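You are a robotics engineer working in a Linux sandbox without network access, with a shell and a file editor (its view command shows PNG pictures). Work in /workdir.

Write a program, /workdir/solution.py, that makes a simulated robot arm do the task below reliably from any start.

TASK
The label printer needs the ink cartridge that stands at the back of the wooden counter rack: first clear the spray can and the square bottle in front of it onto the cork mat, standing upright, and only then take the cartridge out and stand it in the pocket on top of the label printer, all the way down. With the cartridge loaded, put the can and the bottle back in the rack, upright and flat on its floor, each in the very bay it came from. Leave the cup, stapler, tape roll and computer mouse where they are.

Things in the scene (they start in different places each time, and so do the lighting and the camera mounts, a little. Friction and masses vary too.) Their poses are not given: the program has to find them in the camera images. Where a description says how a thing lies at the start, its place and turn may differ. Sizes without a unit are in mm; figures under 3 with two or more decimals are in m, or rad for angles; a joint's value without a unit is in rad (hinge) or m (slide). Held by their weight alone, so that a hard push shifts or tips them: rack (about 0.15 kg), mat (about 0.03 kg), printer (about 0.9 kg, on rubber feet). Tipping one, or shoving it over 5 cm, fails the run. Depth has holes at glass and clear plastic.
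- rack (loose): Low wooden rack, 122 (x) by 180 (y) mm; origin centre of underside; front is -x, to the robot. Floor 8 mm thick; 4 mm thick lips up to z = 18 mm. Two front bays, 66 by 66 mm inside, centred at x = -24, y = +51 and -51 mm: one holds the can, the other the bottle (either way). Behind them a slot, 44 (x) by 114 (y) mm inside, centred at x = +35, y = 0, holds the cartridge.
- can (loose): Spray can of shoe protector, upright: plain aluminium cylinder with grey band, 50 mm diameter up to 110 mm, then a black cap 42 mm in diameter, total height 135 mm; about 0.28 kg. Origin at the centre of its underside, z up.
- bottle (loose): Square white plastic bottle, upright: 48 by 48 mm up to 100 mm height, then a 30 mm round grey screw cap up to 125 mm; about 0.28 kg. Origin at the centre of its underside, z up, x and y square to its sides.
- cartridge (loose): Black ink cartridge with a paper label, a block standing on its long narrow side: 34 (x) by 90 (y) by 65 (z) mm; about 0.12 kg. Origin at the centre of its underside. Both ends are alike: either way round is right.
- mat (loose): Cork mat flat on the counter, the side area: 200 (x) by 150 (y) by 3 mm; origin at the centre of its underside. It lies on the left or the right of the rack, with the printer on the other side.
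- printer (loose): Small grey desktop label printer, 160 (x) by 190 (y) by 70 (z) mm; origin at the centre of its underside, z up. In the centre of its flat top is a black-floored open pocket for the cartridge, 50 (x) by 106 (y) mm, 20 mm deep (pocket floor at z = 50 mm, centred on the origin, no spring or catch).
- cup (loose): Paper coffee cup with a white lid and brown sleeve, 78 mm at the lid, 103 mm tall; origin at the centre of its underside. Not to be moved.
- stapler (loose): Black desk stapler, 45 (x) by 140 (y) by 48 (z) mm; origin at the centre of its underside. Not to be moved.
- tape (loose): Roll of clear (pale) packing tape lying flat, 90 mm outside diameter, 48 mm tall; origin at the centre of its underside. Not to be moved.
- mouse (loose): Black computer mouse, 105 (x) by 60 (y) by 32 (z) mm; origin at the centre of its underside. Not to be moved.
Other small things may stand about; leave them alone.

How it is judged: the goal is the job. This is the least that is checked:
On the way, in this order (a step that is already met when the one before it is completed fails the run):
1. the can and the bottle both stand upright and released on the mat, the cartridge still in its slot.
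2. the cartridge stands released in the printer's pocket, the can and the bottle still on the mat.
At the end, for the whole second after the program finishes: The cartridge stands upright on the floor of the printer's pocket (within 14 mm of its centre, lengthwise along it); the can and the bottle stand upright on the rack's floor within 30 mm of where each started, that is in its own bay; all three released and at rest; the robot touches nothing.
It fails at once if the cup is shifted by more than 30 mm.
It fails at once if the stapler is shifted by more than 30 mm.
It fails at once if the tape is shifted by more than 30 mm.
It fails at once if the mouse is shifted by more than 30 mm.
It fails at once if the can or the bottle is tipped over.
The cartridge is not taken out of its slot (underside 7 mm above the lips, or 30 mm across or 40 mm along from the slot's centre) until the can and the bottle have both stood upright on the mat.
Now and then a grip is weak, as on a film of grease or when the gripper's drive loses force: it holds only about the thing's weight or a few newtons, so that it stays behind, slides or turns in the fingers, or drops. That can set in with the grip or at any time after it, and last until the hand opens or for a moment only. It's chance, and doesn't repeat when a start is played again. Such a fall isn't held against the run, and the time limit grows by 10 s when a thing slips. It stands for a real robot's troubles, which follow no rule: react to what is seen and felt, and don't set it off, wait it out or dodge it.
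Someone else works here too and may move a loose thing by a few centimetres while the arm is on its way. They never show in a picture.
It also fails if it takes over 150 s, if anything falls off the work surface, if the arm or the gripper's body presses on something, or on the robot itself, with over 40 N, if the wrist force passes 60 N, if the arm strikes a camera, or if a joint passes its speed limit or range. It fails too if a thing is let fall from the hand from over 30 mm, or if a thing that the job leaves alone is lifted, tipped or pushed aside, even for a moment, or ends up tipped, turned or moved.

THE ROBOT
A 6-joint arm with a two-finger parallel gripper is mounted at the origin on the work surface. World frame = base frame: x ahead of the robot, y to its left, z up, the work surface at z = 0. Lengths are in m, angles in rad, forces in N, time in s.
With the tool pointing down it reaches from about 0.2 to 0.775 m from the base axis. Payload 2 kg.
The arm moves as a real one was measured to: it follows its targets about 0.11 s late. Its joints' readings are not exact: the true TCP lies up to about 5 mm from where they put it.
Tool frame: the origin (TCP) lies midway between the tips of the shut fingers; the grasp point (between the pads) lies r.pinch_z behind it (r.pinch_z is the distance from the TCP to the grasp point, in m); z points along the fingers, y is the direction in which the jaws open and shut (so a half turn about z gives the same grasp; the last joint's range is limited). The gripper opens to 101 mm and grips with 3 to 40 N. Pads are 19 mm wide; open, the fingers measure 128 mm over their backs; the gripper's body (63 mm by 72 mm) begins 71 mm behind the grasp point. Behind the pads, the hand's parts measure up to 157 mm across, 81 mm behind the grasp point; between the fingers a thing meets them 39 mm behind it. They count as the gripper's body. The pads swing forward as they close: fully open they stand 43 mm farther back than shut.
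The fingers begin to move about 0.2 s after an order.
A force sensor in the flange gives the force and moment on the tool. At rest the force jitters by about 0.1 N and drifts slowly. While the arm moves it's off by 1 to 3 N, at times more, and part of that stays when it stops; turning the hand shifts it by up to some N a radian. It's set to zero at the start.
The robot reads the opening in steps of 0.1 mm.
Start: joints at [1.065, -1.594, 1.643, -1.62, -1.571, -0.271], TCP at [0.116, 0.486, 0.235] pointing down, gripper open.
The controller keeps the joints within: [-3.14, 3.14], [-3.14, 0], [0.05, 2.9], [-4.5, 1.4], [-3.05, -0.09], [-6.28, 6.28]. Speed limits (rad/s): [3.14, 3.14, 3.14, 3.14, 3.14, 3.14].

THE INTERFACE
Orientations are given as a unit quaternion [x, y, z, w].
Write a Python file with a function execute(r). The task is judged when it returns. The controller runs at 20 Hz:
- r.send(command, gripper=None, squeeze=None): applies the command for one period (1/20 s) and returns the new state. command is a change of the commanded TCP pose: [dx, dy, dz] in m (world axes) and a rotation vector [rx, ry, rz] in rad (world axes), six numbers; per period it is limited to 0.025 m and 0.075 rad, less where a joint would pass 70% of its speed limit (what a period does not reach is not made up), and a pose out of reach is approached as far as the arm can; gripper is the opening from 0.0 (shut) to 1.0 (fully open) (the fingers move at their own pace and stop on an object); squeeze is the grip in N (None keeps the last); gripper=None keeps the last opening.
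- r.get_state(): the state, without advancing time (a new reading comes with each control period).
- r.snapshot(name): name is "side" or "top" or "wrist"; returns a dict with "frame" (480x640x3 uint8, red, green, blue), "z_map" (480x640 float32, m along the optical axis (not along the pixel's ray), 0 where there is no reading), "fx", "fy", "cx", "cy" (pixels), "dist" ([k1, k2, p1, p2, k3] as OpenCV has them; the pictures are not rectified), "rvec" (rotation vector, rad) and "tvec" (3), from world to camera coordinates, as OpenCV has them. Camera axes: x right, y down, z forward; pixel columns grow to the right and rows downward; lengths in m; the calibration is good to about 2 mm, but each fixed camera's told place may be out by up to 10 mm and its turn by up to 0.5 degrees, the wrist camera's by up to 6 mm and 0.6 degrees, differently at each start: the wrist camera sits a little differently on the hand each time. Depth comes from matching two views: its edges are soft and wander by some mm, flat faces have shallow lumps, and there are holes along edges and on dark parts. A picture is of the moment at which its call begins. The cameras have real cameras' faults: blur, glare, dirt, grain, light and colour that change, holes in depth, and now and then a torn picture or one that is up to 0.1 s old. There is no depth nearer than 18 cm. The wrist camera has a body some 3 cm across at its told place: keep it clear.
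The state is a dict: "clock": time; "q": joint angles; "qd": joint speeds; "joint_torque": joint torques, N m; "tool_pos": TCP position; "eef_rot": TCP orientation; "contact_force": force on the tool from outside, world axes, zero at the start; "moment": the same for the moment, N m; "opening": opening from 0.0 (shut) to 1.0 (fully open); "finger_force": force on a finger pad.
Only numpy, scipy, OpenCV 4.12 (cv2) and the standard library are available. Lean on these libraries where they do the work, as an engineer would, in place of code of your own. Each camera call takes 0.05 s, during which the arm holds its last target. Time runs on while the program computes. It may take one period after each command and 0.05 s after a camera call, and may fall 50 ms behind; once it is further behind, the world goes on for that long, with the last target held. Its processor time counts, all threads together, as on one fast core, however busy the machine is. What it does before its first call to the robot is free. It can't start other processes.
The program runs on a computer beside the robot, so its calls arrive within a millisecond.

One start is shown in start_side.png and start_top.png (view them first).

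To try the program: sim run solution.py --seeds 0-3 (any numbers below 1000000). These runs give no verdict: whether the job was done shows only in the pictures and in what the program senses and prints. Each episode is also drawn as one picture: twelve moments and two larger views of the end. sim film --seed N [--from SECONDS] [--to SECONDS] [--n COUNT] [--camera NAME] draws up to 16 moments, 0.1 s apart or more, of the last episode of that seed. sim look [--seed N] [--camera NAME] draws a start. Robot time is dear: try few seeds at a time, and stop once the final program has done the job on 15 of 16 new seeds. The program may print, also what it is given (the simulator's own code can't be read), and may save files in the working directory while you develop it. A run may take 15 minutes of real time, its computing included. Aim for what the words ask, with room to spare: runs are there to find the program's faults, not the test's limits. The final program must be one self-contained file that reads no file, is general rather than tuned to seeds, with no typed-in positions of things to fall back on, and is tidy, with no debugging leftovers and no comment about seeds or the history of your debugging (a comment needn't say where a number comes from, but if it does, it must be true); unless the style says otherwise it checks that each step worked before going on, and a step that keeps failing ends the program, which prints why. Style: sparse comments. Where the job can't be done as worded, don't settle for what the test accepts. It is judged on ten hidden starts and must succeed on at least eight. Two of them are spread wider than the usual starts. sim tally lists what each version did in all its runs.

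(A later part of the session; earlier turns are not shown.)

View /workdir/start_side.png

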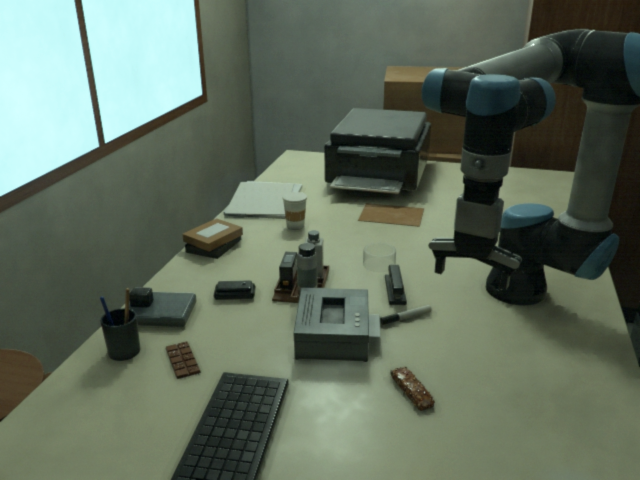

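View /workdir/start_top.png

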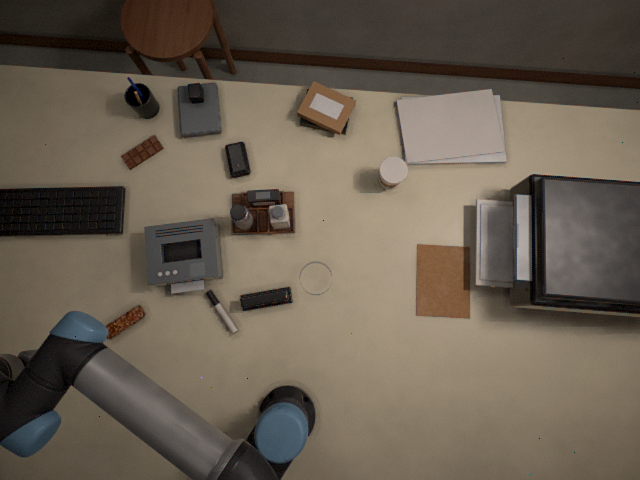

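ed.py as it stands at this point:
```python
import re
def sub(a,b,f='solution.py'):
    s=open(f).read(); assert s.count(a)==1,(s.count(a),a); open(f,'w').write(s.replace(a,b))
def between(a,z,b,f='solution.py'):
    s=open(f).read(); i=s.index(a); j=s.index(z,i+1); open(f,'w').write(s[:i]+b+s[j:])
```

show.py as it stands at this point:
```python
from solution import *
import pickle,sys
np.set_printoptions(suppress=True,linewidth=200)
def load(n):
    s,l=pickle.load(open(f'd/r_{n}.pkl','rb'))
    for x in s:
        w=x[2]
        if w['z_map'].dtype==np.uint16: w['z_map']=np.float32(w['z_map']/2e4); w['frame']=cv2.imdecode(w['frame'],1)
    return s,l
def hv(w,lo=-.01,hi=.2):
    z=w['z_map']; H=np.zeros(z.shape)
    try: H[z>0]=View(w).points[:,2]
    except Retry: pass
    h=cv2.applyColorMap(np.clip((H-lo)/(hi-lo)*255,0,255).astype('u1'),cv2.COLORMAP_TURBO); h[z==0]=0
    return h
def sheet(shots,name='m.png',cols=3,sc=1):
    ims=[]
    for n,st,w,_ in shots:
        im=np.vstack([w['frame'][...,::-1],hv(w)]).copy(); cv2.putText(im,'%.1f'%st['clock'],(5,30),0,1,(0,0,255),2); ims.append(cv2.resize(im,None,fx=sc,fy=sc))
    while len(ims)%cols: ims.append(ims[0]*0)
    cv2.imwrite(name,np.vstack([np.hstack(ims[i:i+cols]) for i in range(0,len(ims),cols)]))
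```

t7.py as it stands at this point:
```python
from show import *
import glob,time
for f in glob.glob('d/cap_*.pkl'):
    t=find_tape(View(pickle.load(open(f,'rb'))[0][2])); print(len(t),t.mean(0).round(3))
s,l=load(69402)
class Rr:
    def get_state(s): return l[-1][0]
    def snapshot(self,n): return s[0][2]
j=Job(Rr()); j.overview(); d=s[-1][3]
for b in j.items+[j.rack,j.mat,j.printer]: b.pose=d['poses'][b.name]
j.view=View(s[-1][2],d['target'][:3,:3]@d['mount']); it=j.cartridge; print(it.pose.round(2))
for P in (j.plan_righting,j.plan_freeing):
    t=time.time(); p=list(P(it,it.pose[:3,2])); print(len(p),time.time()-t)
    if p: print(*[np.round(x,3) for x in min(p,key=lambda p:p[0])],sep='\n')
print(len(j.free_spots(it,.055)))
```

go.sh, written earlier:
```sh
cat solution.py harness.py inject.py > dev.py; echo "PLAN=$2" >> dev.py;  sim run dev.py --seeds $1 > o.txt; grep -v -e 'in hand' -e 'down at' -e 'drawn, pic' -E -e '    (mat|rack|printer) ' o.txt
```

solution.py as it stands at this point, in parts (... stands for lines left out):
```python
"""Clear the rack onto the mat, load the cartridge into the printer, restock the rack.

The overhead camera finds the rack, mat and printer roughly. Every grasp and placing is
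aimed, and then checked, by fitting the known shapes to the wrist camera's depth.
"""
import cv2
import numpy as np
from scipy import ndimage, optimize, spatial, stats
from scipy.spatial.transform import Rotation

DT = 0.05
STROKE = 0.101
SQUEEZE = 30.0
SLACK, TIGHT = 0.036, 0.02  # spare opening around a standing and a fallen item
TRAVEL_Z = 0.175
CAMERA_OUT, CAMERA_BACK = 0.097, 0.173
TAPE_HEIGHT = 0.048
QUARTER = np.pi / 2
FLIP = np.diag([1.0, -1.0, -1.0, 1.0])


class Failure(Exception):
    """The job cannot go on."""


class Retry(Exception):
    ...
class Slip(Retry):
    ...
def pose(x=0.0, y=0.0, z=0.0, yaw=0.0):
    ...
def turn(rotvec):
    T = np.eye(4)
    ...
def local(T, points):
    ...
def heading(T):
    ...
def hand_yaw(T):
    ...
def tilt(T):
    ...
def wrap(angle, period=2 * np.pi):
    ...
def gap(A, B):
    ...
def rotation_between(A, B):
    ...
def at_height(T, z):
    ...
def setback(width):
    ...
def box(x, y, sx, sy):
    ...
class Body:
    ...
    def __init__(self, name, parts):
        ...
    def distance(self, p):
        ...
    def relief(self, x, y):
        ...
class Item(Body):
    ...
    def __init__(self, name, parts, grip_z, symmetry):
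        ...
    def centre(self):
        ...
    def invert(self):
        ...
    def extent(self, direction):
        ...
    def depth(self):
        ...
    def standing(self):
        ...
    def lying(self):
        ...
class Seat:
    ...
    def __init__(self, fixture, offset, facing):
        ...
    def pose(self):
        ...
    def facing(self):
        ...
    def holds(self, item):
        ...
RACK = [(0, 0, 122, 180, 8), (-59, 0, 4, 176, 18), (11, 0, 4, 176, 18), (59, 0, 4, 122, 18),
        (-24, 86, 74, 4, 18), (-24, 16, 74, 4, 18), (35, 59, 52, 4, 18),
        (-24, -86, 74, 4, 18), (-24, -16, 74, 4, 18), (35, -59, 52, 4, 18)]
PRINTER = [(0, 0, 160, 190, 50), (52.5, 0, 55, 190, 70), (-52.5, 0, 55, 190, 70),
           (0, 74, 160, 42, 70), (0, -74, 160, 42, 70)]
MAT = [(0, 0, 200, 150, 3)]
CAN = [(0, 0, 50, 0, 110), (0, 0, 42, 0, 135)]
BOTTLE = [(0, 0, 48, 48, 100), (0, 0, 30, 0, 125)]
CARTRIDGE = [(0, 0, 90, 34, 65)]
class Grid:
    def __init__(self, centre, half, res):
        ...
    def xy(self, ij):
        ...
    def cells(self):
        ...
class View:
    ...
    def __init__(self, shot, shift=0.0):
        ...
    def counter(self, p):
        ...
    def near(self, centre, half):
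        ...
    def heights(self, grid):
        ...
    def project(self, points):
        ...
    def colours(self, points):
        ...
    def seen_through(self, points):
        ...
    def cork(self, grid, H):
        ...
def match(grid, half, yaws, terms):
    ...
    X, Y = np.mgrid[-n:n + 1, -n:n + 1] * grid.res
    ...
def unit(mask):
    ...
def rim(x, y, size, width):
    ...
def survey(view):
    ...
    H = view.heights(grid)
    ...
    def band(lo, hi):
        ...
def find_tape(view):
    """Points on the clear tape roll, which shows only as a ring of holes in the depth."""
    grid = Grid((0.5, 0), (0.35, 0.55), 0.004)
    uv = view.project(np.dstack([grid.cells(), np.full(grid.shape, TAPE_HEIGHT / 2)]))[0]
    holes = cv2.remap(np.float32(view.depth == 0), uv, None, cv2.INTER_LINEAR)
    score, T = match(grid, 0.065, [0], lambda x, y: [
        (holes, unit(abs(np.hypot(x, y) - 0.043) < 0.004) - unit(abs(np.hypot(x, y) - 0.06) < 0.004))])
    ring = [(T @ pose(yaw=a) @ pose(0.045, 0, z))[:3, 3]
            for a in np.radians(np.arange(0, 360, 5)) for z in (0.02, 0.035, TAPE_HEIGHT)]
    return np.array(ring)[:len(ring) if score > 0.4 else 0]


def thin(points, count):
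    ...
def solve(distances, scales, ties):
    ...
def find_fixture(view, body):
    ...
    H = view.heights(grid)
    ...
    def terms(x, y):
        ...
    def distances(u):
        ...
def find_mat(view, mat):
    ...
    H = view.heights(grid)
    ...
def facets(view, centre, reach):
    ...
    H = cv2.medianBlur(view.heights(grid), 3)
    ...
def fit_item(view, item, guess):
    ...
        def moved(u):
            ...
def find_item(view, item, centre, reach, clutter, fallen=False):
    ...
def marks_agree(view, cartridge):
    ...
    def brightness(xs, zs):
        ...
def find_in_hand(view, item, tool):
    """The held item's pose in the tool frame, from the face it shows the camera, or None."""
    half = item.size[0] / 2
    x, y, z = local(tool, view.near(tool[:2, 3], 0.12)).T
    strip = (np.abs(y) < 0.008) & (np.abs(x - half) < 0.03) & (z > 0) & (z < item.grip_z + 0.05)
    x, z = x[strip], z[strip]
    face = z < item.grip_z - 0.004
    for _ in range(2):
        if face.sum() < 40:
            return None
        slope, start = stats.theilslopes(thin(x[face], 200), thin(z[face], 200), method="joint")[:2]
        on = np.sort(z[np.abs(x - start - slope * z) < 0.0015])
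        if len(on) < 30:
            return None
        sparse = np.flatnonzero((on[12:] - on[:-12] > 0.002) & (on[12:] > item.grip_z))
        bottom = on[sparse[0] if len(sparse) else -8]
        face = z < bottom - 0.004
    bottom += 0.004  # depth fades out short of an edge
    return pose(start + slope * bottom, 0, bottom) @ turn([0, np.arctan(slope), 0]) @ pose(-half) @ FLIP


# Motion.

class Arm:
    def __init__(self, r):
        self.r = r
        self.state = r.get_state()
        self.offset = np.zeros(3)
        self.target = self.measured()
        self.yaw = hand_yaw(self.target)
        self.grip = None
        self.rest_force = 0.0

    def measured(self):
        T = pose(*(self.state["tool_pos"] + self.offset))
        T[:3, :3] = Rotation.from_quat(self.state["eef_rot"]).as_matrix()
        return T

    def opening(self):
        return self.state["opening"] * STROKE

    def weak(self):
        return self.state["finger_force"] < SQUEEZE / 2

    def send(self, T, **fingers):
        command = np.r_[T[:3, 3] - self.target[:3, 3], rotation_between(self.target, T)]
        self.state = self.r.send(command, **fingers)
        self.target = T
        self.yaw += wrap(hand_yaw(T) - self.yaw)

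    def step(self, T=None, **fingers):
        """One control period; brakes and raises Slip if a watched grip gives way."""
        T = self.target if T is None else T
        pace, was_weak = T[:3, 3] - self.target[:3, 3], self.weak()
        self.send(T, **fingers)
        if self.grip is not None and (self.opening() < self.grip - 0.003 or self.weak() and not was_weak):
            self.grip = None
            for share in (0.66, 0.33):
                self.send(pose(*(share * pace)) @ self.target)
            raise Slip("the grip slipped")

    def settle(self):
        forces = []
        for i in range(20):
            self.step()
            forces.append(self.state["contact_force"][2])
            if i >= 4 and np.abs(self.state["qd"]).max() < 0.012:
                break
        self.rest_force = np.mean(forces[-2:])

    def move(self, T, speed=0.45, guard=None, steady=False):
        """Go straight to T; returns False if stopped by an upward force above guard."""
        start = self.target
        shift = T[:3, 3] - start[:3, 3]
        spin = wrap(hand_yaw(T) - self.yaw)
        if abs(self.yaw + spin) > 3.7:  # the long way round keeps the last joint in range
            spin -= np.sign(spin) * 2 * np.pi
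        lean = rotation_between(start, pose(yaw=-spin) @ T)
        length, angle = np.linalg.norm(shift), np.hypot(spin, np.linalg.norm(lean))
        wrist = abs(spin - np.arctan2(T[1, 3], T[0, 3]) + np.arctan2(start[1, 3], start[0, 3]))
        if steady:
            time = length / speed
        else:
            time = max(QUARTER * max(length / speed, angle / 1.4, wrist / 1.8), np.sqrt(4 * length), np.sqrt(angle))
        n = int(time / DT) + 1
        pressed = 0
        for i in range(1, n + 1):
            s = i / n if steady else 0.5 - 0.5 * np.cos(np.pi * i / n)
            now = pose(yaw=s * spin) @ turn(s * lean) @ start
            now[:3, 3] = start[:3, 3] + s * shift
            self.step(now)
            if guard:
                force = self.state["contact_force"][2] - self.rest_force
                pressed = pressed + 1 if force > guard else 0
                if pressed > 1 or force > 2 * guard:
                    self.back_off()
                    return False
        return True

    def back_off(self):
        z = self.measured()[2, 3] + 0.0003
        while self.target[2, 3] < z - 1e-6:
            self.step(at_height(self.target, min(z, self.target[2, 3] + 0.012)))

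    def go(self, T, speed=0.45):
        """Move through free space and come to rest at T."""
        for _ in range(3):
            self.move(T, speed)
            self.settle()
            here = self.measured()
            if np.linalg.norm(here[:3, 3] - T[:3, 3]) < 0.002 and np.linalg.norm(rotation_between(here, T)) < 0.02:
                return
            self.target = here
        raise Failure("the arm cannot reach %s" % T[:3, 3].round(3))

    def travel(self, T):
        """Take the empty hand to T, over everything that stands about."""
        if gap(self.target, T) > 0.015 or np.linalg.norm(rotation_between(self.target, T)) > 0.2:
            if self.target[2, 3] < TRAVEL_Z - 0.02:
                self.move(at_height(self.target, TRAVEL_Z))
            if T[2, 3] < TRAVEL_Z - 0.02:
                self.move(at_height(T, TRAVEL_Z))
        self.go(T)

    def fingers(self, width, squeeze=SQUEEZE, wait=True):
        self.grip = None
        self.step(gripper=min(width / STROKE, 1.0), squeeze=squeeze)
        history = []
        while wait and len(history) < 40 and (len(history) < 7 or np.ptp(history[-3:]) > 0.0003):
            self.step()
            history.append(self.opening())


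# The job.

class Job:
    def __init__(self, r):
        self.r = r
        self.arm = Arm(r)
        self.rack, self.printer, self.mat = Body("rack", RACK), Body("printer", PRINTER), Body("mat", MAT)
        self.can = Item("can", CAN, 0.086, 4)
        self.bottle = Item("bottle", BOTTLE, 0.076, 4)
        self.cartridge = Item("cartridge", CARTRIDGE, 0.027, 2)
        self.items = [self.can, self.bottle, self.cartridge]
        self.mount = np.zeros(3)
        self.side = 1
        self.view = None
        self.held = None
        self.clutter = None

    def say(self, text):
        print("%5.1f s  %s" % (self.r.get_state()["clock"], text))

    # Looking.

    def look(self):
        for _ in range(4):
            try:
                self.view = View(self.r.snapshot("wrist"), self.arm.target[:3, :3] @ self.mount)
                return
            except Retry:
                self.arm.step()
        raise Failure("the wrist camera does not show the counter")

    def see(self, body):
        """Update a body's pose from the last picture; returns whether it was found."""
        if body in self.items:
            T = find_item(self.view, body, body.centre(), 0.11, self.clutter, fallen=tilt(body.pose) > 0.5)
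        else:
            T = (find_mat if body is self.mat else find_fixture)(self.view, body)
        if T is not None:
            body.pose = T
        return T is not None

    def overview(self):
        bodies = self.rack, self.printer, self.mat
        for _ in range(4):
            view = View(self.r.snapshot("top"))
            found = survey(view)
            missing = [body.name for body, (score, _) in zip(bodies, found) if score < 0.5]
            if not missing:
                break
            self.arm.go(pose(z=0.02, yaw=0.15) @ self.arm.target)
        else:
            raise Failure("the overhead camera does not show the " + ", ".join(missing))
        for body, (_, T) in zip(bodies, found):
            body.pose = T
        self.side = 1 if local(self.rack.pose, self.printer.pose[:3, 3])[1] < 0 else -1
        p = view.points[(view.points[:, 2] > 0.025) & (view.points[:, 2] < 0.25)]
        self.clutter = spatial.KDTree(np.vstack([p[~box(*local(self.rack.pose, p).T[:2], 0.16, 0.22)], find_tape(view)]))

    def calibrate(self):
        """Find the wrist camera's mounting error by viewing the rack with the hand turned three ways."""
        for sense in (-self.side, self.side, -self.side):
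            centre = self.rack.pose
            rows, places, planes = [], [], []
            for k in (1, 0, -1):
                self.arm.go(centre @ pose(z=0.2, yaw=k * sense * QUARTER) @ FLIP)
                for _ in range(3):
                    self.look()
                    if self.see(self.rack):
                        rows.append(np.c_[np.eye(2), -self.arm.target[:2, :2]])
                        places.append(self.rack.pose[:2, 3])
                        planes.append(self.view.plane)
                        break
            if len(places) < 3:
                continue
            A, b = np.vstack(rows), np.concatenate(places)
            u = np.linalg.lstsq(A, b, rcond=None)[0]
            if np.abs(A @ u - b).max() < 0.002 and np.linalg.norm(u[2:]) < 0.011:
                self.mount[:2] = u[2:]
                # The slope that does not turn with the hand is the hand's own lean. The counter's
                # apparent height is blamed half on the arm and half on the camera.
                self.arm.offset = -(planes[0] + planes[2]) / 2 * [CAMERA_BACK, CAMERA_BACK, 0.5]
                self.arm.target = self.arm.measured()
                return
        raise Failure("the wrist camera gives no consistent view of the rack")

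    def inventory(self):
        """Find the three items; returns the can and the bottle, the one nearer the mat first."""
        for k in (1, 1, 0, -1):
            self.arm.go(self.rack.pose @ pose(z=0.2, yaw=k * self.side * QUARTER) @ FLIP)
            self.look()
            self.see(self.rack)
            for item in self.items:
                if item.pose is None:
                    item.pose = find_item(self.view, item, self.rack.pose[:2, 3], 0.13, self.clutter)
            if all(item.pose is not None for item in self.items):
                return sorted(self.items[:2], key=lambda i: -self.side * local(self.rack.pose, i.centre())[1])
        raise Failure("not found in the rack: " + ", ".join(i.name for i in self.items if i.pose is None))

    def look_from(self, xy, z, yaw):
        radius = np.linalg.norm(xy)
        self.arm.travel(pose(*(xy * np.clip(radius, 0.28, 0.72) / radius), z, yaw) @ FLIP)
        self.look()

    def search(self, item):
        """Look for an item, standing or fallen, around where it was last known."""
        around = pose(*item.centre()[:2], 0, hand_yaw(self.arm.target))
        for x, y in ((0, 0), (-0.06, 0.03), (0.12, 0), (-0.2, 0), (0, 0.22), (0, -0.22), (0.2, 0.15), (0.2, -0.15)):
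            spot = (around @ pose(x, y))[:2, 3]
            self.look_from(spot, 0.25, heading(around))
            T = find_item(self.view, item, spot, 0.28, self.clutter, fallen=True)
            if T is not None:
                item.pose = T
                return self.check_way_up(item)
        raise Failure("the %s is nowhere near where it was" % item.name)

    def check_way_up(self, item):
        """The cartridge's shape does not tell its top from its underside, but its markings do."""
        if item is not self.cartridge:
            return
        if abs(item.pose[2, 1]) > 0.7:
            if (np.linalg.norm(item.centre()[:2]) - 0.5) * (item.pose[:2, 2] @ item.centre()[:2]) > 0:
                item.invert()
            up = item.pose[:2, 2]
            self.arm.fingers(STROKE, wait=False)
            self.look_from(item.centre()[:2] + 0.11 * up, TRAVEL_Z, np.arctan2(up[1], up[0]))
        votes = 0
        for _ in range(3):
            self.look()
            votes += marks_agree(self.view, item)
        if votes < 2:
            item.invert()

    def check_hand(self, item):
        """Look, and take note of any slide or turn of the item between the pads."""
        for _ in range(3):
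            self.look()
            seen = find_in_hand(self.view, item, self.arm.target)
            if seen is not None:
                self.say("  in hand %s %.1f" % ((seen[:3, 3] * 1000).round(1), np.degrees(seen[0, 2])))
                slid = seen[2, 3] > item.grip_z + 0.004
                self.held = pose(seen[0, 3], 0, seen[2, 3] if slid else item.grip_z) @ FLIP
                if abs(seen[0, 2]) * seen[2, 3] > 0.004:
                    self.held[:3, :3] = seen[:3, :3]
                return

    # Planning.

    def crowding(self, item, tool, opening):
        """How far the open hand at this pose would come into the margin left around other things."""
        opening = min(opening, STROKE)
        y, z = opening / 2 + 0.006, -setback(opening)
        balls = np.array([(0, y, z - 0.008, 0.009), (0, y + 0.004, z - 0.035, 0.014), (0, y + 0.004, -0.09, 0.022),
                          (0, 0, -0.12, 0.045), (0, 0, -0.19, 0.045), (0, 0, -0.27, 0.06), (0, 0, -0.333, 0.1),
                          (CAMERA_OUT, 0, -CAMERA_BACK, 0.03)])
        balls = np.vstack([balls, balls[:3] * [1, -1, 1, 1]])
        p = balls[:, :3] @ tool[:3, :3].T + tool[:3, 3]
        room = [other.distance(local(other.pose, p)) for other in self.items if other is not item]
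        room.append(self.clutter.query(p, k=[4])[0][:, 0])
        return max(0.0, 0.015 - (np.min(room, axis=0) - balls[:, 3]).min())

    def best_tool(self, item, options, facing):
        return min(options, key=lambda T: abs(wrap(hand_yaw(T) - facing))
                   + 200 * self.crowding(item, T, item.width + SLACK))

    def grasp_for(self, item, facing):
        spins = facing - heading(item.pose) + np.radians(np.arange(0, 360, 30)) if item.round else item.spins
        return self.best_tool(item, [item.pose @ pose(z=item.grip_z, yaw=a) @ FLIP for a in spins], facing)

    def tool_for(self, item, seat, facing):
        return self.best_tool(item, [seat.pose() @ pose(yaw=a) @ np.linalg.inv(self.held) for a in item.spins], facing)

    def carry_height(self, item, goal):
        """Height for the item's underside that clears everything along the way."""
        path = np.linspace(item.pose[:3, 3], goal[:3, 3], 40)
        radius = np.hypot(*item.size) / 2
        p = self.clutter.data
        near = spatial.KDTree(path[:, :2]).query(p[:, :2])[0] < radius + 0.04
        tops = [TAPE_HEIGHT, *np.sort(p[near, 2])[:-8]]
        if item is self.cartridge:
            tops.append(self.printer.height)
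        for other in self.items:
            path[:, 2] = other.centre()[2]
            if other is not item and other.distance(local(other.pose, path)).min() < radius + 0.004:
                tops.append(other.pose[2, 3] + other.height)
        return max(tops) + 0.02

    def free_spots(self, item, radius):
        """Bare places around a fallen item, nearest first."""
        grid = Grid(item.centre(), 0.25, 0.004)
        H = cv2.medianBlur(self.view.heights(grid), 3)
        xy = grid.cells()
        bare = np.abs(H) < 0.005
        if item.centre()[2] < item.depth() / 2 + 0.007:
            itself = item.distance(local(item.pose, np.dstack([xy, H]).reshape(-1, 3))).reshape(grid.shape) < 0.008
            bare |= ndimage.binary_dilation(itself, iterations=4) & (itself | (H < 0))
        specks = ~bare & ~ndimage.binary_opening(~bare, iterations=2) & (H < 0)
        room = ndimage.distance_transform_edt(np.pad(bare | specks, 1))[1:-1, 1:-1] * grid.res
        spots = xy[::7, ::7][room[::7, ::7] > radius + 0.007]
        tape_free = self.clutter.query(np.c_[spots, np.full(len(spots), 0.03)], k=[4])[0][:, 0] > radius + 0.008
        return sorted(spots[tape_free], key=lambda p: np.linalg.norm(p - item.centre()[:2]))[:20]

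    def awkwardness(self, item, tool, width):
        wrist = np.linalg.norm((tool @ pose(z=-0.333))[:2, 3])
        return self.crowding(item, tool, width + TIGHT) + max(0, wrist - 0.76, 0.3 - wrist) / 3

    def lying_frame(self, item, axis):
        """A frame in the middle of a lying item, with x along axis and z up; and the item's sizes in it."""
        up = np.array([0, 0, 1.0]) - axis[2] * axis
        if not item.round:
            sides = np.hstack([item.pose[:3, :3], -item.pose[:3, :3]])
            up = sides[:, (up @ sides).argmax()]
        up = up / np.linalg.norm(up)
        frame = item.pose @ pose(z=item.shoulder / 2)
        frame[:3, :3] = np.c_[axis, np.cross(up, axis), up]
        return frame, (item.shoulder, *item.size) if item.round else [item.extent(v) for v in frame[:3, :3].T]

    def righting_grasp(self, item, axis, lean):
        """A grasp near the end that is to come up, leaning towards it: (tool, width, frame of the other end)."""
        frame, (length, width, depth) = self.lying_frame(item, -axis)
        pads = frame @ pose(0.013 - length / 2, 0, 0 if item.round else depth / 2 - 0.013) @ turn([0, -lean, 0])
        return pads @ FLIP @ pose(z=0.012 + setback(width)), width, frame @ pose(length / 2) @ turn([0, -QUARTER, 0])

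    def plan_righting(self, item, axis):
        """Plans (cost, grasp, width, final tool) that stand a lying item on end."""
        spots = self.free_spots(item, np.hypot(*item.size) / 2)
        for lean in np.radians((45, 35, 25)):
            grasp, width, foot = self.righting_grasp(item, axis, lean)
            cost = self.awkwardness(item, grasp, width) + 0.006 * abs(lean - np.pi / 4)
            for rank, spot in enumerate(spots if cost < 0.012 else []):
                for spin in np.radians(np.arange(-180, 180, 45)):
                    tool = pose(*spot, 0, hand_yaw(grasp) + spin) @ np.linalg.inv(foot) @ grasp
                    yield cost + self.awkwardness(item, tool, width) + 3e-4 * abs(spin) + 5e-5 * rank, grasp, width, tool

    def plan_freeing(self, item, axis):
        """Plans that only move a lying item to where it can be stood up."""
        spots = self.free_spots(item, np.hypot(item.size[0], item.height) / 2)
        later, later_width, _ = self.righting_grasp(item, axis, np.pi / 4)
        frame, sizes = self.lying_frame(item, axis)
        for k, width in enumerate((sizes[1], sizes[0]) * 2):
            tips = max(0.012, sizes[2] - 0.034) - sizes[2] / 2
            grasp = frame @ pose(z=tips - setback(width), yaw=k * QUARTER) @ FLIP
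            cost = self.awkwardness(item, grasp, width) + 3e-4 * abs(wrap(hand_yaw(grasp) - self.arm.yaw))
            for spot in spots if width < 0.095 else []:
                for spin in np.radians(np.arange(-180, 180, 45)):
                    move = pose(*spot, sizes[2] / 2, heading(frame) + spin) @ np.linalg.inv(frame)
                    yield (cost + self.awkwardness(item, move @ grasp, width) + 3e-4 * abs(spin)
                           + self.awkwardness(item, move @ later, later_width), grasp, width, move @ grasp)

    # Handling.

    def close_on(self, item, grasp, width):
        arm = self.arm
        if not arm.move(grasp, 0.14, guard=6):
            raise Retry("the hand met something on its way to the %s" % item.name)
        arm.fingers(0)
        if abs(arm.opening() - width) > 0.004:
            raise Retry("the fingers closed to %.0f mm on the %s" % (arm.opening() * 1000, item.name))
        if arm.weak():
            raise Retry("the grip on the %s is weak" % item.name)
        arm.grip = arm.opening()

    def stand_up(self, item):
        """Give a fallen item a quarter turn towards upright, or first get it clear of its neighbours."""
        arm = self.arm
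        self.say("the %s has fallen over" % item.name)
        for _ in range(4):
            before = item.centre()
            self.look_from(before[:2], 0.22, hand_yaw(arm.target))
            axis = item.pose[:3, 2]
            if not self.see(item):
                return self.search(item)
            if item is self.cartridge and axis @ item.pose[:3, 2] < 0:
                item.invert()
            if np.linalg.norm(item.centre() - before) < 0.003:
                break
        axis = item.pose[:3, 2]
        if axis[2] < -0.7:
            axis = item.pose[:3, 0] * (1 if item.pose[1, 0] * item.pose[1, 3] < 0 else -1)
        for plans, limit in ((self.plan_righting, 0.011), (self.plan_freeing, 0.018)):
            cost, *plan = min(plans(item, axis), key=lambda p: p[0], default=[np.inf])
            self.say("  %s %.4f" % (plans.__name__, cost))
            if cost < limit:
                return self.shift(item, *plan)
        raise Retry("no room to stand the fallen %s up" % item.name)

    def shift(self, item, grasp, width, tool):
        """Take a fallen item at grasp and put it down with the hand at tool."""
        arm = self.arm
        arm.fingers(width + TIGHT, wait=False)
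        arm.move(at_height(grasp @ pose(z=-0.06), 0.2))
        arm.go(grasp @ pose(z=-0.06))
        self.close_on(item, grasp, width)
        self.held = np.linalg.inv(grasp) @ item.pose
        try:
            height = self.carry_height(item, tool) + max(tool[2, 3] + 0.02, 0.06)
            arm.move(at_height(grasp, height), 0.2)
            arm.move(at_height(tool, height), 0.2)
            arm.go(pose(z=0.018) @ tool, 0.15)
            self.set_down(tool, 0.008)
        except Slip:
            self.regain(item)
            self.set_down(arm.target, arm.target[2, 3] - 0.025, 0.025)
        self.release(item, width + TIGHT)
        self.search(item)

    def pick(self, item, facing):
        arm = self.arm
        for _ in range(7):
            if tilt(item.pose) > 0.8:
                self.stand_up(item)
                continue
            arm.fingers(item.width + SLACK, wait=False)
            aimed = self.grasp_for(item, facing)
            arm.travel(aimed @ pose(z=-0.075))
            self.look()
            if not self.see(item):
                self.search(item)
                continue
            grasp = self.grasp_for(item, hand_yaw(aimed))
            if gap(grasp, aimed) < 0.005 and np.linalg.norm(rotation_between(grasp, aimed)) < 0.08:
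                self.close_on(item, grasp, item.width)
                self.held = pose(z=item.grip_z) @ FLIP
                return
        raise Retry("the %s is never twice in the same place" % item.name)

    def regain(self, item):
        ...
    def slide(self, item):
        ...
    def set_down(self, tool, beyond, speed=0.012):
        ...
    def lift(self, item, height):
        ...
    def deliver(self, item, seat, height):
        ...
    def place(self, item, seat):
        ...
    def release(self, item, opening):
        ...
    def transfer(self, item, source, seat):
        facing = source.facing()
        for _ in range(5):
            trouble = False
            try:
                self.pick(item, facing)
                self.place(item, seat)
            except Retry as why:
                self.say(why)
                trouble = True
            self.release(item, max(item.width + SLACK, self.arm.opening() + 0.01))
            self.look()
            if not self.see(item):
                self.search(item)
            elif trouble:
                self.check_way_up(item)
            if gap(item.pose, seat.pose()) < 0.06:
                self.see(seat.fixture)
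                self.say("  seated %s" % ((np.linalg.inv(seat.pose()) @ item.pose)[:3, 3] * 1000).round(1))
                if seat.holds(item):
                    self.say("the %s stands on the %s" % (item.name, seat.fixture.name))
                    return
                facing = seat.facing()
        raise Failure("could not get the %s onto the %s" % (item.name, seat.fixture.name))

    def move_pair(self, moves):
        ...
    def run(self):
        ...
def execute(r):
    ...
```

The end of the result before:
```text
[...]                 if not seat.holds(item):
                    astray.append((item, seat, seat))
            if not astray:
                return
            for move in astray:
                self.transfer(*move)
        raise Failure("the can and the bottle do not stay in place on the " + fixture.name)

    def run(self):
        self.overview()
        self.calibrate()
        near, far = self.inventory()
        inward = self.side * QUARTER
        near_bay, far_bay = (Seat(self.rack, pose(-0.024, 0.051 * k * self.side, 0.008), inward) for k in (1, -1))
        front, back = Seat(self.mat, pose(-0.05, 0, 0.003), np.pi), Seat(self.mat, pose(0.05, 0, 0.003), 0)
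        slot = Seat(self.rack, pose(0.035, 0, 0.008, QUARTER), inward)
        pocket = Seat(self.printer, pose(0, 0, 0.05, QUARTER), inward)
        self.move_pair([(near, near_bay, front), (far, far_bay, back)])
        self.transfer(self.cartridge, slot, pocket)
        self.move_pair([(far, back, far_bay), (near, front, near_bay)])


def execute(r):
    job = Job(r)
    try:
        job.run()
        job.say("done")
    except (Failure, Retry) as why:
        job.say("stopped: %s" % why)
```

```bash
cd /workdir; sed -i '/self.say("  /d' solution.py; python3 - <<'E'
from ed import *
sub('''    ring = [(T @ pose(yaw=a) @ pose(0.045, 0, z))[:3, 3]
            for a in np.radians(np.arange(0, 360, 5)) for z in (0.02, 0.035, TAPE_HEIGHT)]
    return np.array(ring)[:len(ring) if score > 0.4 else 0]
''','''    if score < 0.4:
        return np.empty((0, 3))
    return np.array([(T @ pose(yaw=a) @ pose(0.045, 0, z))[:3, 3]
                     for a in np.radians(np.arange(0, 360, 5)) for z in (0.02, 0.035, TAPE_HEIGHT)])
''')
sub("        if axis[2] < -0.7:\n","        if axis[2] < -0.7:  # upside down: onto an end first\n")
sub('''        self.clutter = spatial.KDTree(np.vstack([p[~box(*local(self.rack.pose, p).T[:2], 0.16, 0.22)], find_tape(view)]))''','''        p = p[~box(*local(self.rack.pose, p).T[:2], 0.16, 0.22)]
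        self.clutter = spatial.KDTree(np.vstack([p, find_tape(view)]))''')
s=open('solution.py').read().replace('tape_free','clear').replace('"the %s stands on the %s"','"the %s is in place on the %s"')
open('solution.py','w').write(s)
E
cat >> harness.py <<'E'
_h=Seat.holds
def _holds(s,item):
    T=np.linalg.inv(s.pose())@item.pose; r=_h(s,item)
    print('         seat',item.name,s.fixture.name,(T[:3,3]*1e3).round(1),round(np.degrees(wrap(heading(T),QUARTER))) if not item.round else '',bool(r)); return r
Seat.holds=_holds
_sh=Job.shift
def _shift(s,item,g,w,t): print('         shift',item.pose[:3,:].round(2).tolist(),round(w,3),g[:3,2].round(2),t[:3,2].round(2)); return _sh(s,item,g,w,t)
Job.shift=_shift
E
sh go.sh 4,7,8,9 "{0:[(4,2.7,.1)],8046:[(3,2.9,.1)],96698:[(3,3.1,.3)],69402:[(3,3.0,.3)]}" | grep -v 'seat '
```

```text
seed 4: ran (67.39 s, 1.59 s of it while the program computed)
  peaks (forces smoothed over 0.04 s; joint_speed as a share of its limit): {'wrist_N': 14.73, 'joint_speed': 0.58}
  printed:
     19.1 s  the bottle is in place on the mat
     30.5 s  the can is in place on the mat
     38.4 INJECT 0.1 [ 0.436 -0.249  0.122]
     39.2 s  the cartridge is no longer in the hand
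     41.2 s  the cartridge is in place on the printer
     52.8 s  the can is in place on the rack
     65.0 s  the bottle is in place on the rack
     66.0 s  done
    d/r_8046.pkl mount [-1.  -0.4  0. ] [ 1.2 -0.5  3.9]
seed 7: ran (67.47 s, 1.57 s of it while the program computed)
  peaks (forces smoothed over 0.04 s; joint_speed as a share of its limit): {'wrist_N': 10.31, 'joint_speed': 0.58}
  printed:
     19.2 s  the bottle is in place on the mat
     30.2 s  the can is in place on the mat
     38.5 INJECT 0.3 [ 0.484 -0.266  0.124]
     39.5 s  the cartridge is no longer in the hand
     41.4 s  the cartridge is in place on the printer
     53.4 s  the can is in place on the rack
     65.1 s  the bottle is in place on the rack
     66.1 s  done
    d/r_96698.pkl mount [-0.7  1.3  0. ] [ 1.2 -0.4  2.4]
seed 8: stopped at 57.23 s: the arm or the gripper's body pressed on something with over 40 N (gripper body on printer_c1) (57.23 s, 1.27 s of it while the program computed)
  peaks (forces smoothed over 0.04 s; joint_speed as a share of its limit): {'wrist_N': 57.33, 'joint_speed': 0.53}; upsets: ['mat was moved 16 mm at 10.7 s']
  printed:
     18.6 s  the can is in place on the mat
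     30.0 s  the bottle is in place on the mat
     38.4 INJECT 0.3 [ 0.55  -0.113  0.127]
     39.4 s  the cartridge is no longer in the hand
     43.2 s  the cartridge has fallen over
             shift [[-0.7, 0.0, -0.71, 0.48], [0.71, -0.0, -0.7, -0.16], [-0.0, -1.0, -0.0, 0.02]] 0.065 [ 0. -0. -1.] [ 0. -0. -1.]
     48.0 s  the hand met something on its way to the cartridge
     52.2 s  the cartridge has fallen over
             shift [[-0.7, -0.0, -0.71, 0.49], [0.71, -0.0, -0.7, -0.16], [-0.0, -1.0, 0.0, 0.02]] 0.065 [-0. -0. -1.] [-0. -0. -1.]
seed 9: ran (98.27 s, 1.82 s of it while the program computed)
  peaks (forces smoothed over 0.04 s; joint_speed as a share of its limit): {'wrist_N': 13.18, 'joint_speed': 0.61}; upsets: ['mat was moved 22 mm at 14.4 s']
  printed:
     19.8 s  the can is in place on the mat
     31.8 s  the bottle is in place on the mat
     46.8 s  the cartridge is in place on the printer
     54.8 INJECT 0.1 [0.536 0.159 0.143]
     55.7 s  the bottle is no longer in the hand
     58.3 s  the bottle has fallen over
             shift [[0.02, -0.86, 0.52, 0.61], [-0.15, -0.51, -0.85, 0.06], [0.99, -0.06, -0.14, 0.05]] 0.048 [-0.23  0.49 -0.84] [ 0.47 -0.78 -0.42]
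     83.2 s  the bottle is in place on the rack
     95.8 s  the can is in place on the rack
     96.9 s  done
    d/r_78862.pkl mount [ 0.4 -2.2  0. ] [ 1.2 -0.4  0.6]
4 run
```

```bash
cd /workdir; cat > e8.py <<'E'
from ed import *
between("    def crowding","    def grasp_for",'''    def crowding(self, item, tool, width, slack, obstacles):
        """How far the hand, open or closed on width, would come into the margin left around other things."""
        balls = [(0, 0, -0.12, 0.048), (0, 0, -0.19, 0.045), (0, 0, -0.27, 0.06), (0, 0, -0.333, 0.1),
                 (CAMERA_OUT, 0, -CAMERA_BACK, 0.03)]
        for opening in (width, min(width + slack, STROKE)):
            balls += [(0, sign * (opening / 2 + out), -setback(opening) - back, radius) for sign in (1, -1)
                      for out, back, radius in ((0.005, 0.008, 0.01), (0.006, 0.028, 0.013), (0.01, 0.053, 0.021))]
        balls = np.array(balls)
        p = balls[:, :3] @ tool[:3, :3].T + tool[:3, 3]
        room = [other.distance(local(other.pose, p)) for other in self.items if other is not item]
        room.append(obstacles.query(p, k=[4], distance_upper_bound=0.12)[0][:, 0])
        return max(0.0, 0.015 - (np.min(room, axis=0) - balls[:, 3]).min())

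    def best_tool(self, item, options, facing):
        return min(options, key=lambda T: abs(wrap(hand_yaw(T) - facing))
                   + 200 * self.crowding(item, T, item.width, SLACK, self.clutter))

''')
between("    def free_spots","    def lying_frame",'''    def map_around(self, item):
        """Record the obstacles around a fallen item, and how much bare counter there is at each spot."""
        grid = Grid(item.centre(), 0.25, 0.004)
        H = cv2.medianBlur(self.view.heights(grid), 3)
        cells = np.dstack([grid.cells(), H])
        itself = item.distance(local(item.pose, cells.reshape(-1, 3))).reshape(grid.shape) < 0.008
        tops = cells[ndimage.binary_opening((H > 0.012) & ~itself)]
        walls = np.vstack([tops * [1, 1, share] for share in (1, 0.7, 0.4)])
        self.nearby = spatial.KDTree(np.vstack([walls, self.tape, self.clutter.data[self.clutter.data[:, 2] > 0.085]]))
        bare = np.abs(H) < 0.005
        if item.centre()[2] < item.depth() / 2 + 0.007:
            bare |= ndimage.binary_dilation(itself, iterations=4) & (itself | (H < 0))
        specks = ~bare & ~ndimage.binary_opening(~bare, iterations=2) & (H < 0)
        room = ndimage.distance_transform_edt(np.pad(bare | specks, 1))[1:-1, 1:-1] * grid.res
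        spots = cells[::7, ::7, :2].reshape(-1, 2)
        room = np.minimum(room[::7, ::7].ravel(), self.nearby.query(np.c_[spots, np.full(len(spots), 0.02)])[0])
        self.spots = sorted(zip(spots, room), key=lambda s: np.linalg.norm(s[0] - item.centre()[:2]))

    def free_spots(self, radius):
        return [spot for spot, room in self.spots if room > radius + 0.008][:20]

    def awkwardness(self, item, tool, width):
        wrist = np.linalg.norm((tool @ pose(z=-0.333))[:2, 3])
        return self.crowding(item, tool, width, TIGHT, self.nearby) + max(0, wrist - 0.76, 0.3 - wrist) / 3

''')
between("    def plan_righting","    # Handling.",'''    def plan_righting(self, item, axis):
        """Plans (cost, grasp, width, final tool) that stand a lying item on end."""
        for lean in np.radians((45, 35, 25)):
            grasp, width, foot = self.righting_grasp(item, axis, lean)
            cost = self.awkwardness(item, grasp, width)
            if cost > 0.011:
                continue
            cost += 0.006 * abs(lean - np.pi / 4)
            for rank, spot in enumerate(self.free_spots(np.hypot(*item.size) / 2)):
                for spin in EIGHTHS:
                    tool = pose(*spot, 0, hand_yaw(grasp) + spin) @ np.linalg.inv(foot) @ grasp
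                    after = self.awkwardness(item, tool, width)
                    if after < 0.008:
                        yield cost + after + 3e-4 * abs(spin) + 5e-5 * rank, grasp, width, tool

    def plan_freeing(self, item, axis):
        """Plans that only move a lying item to where it can be stood up."""
        frame, (length, breadth, depth) = self.lying_frame(item, axis)
        grasps = []
        for k, width in enumerate((breadth, length) * 2):
            for along, bite in itertools.product((0, 0.02, -0.02), (0.034,) if item.round else (0.022, 0.013)):
                grasp = frame @ pose(yaw=k * QUARTER) @ pose(along, 0, depth / 2 - bite - setback(width)) @ FLIP
                crowding = self.awkwardness(item, grasp, width)
                if width < 0.095 and crowding < 0.012:
                    turning = abs(wrap(hand_yaw(grasp) - self.arm.yaw))
                    grasps.append((crowding + 0.05 * (abs(along) - bite) + 3e-4 * turning, grasp, width))
        if not grasps:
            return
        _, grasp, width = min(grasps, key=lambda g: g[0])
        later, later_width, _ = self.righting_grasp(item, axis, np.pi / 4)
        for spot, spin in itertools.product(self.free_spots(np.hypot(item.size[0], item.height) / 2), EIGHTHS):
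            move = pose(*spot, depth / 2, heading(frame) + spin) @ np.linalg.inv(frame)
            cost = self.awkwardness(item, move @ grasp, width)
            if cost < 0.008:
                cost += self.awkwardness(item, move @ later, later_width) + 3e-4 * abs(spin)
                yield cost, grasp, width, move @ grasp

''')
between("        for plans, limit in","    def shift",'''        self.map_around(item)
        plans = list(self.plan_righting(item, axis)) or list(self.plan_freeing(item, axis))
        if not plans:
            raise Retry("no room to stand the fallen %s up" % item.name)
        self.shift(item, *min(plans, key=lambda plan: plan[0])[1:])

''')
sub("import cv2\n","import itertools\n\nimport cv2\n")
sub("QUARTER = np.pi / 2\n","QUARTER = np.pi / 2\nEIGHTHS = np.radians(np.arange(-180, 180, 45))\n")
sub("SLACK, TIGHT = 0.036, 0.02 ","SLACK, TIGHT = 0.036, 0.016 ")
sub("        self.clutter = None\n","        self.clutter = self.tape = None\n        self.nearby = self.spots = None\n")
sub("        self.clutter = spatial.KDTree(np.vstack([p, find_tape(view)]))","        self.tape = find_tape(view)\n        self.clutter = spatial.KDTree(np.vstack([p, self.tape]))")
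sub("def close_on(self, item, grasp, width):","def close_on(self, item, grasp, width, speed):")
sub("arm.move(grasp, 0.14, guard=6)","arm.move(grasp, speed, guard=5)")
sub("self.close_on(item, grasp, width)","self.close_on(item, grasp, width, 0.04)")
sub("self.close_on(item, grasp, item.width)","self.close_on(item, grasp, item.width, 0.12)")
E
python3 e8.py; cat > t7.py <<'E'
from show import *
import time
s,l=load(69402)
class Rr:
    def get_state(s): return l[-1][0]
    def snapshot(self,n): return s[0][2]
j=Job(Rr()); j.overview()
for x in s:
  if 40<x[1]['clock']<48:
    d=x[3]
    for b in j.items+[j.rack,j.mat,j.printer]: b.pose=d['poses'][b.name]
    j.view=View(x[2],d['target'][:3,:3]@d['mount']); it=j.cartridge
    if not j.see(it) or tilt(it.pose)<1: continue
    t=time.time(); j.map_around(it); print(x[1]['clock'],len(j.free_spots(.055)),time.time()-t)
    for P in (j.plan_righting,j.plan_freeing):
        t=time.time(); p=list(P(it,it.pose[:3,2])); print(len(p),time.time()-t)
E
python3 t7.py; sim film --seed 8 --from 41 --to 57.2 --n 8 --camera wrist
```

```text
45.9 9 0.024153470993041992
8 0.025116920471191406
68 0.03438735008239746
46.5 10 0.024149656295776367
0 0.0012133121490478516
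70 0.03255295753479004
47.3 4 0.0232696533203125
5 0.01941704750061035
28 0.018059492111206055
picture: /workdir/pics/part_2_8.png
```

View /workdir/pics/part_2_8.png

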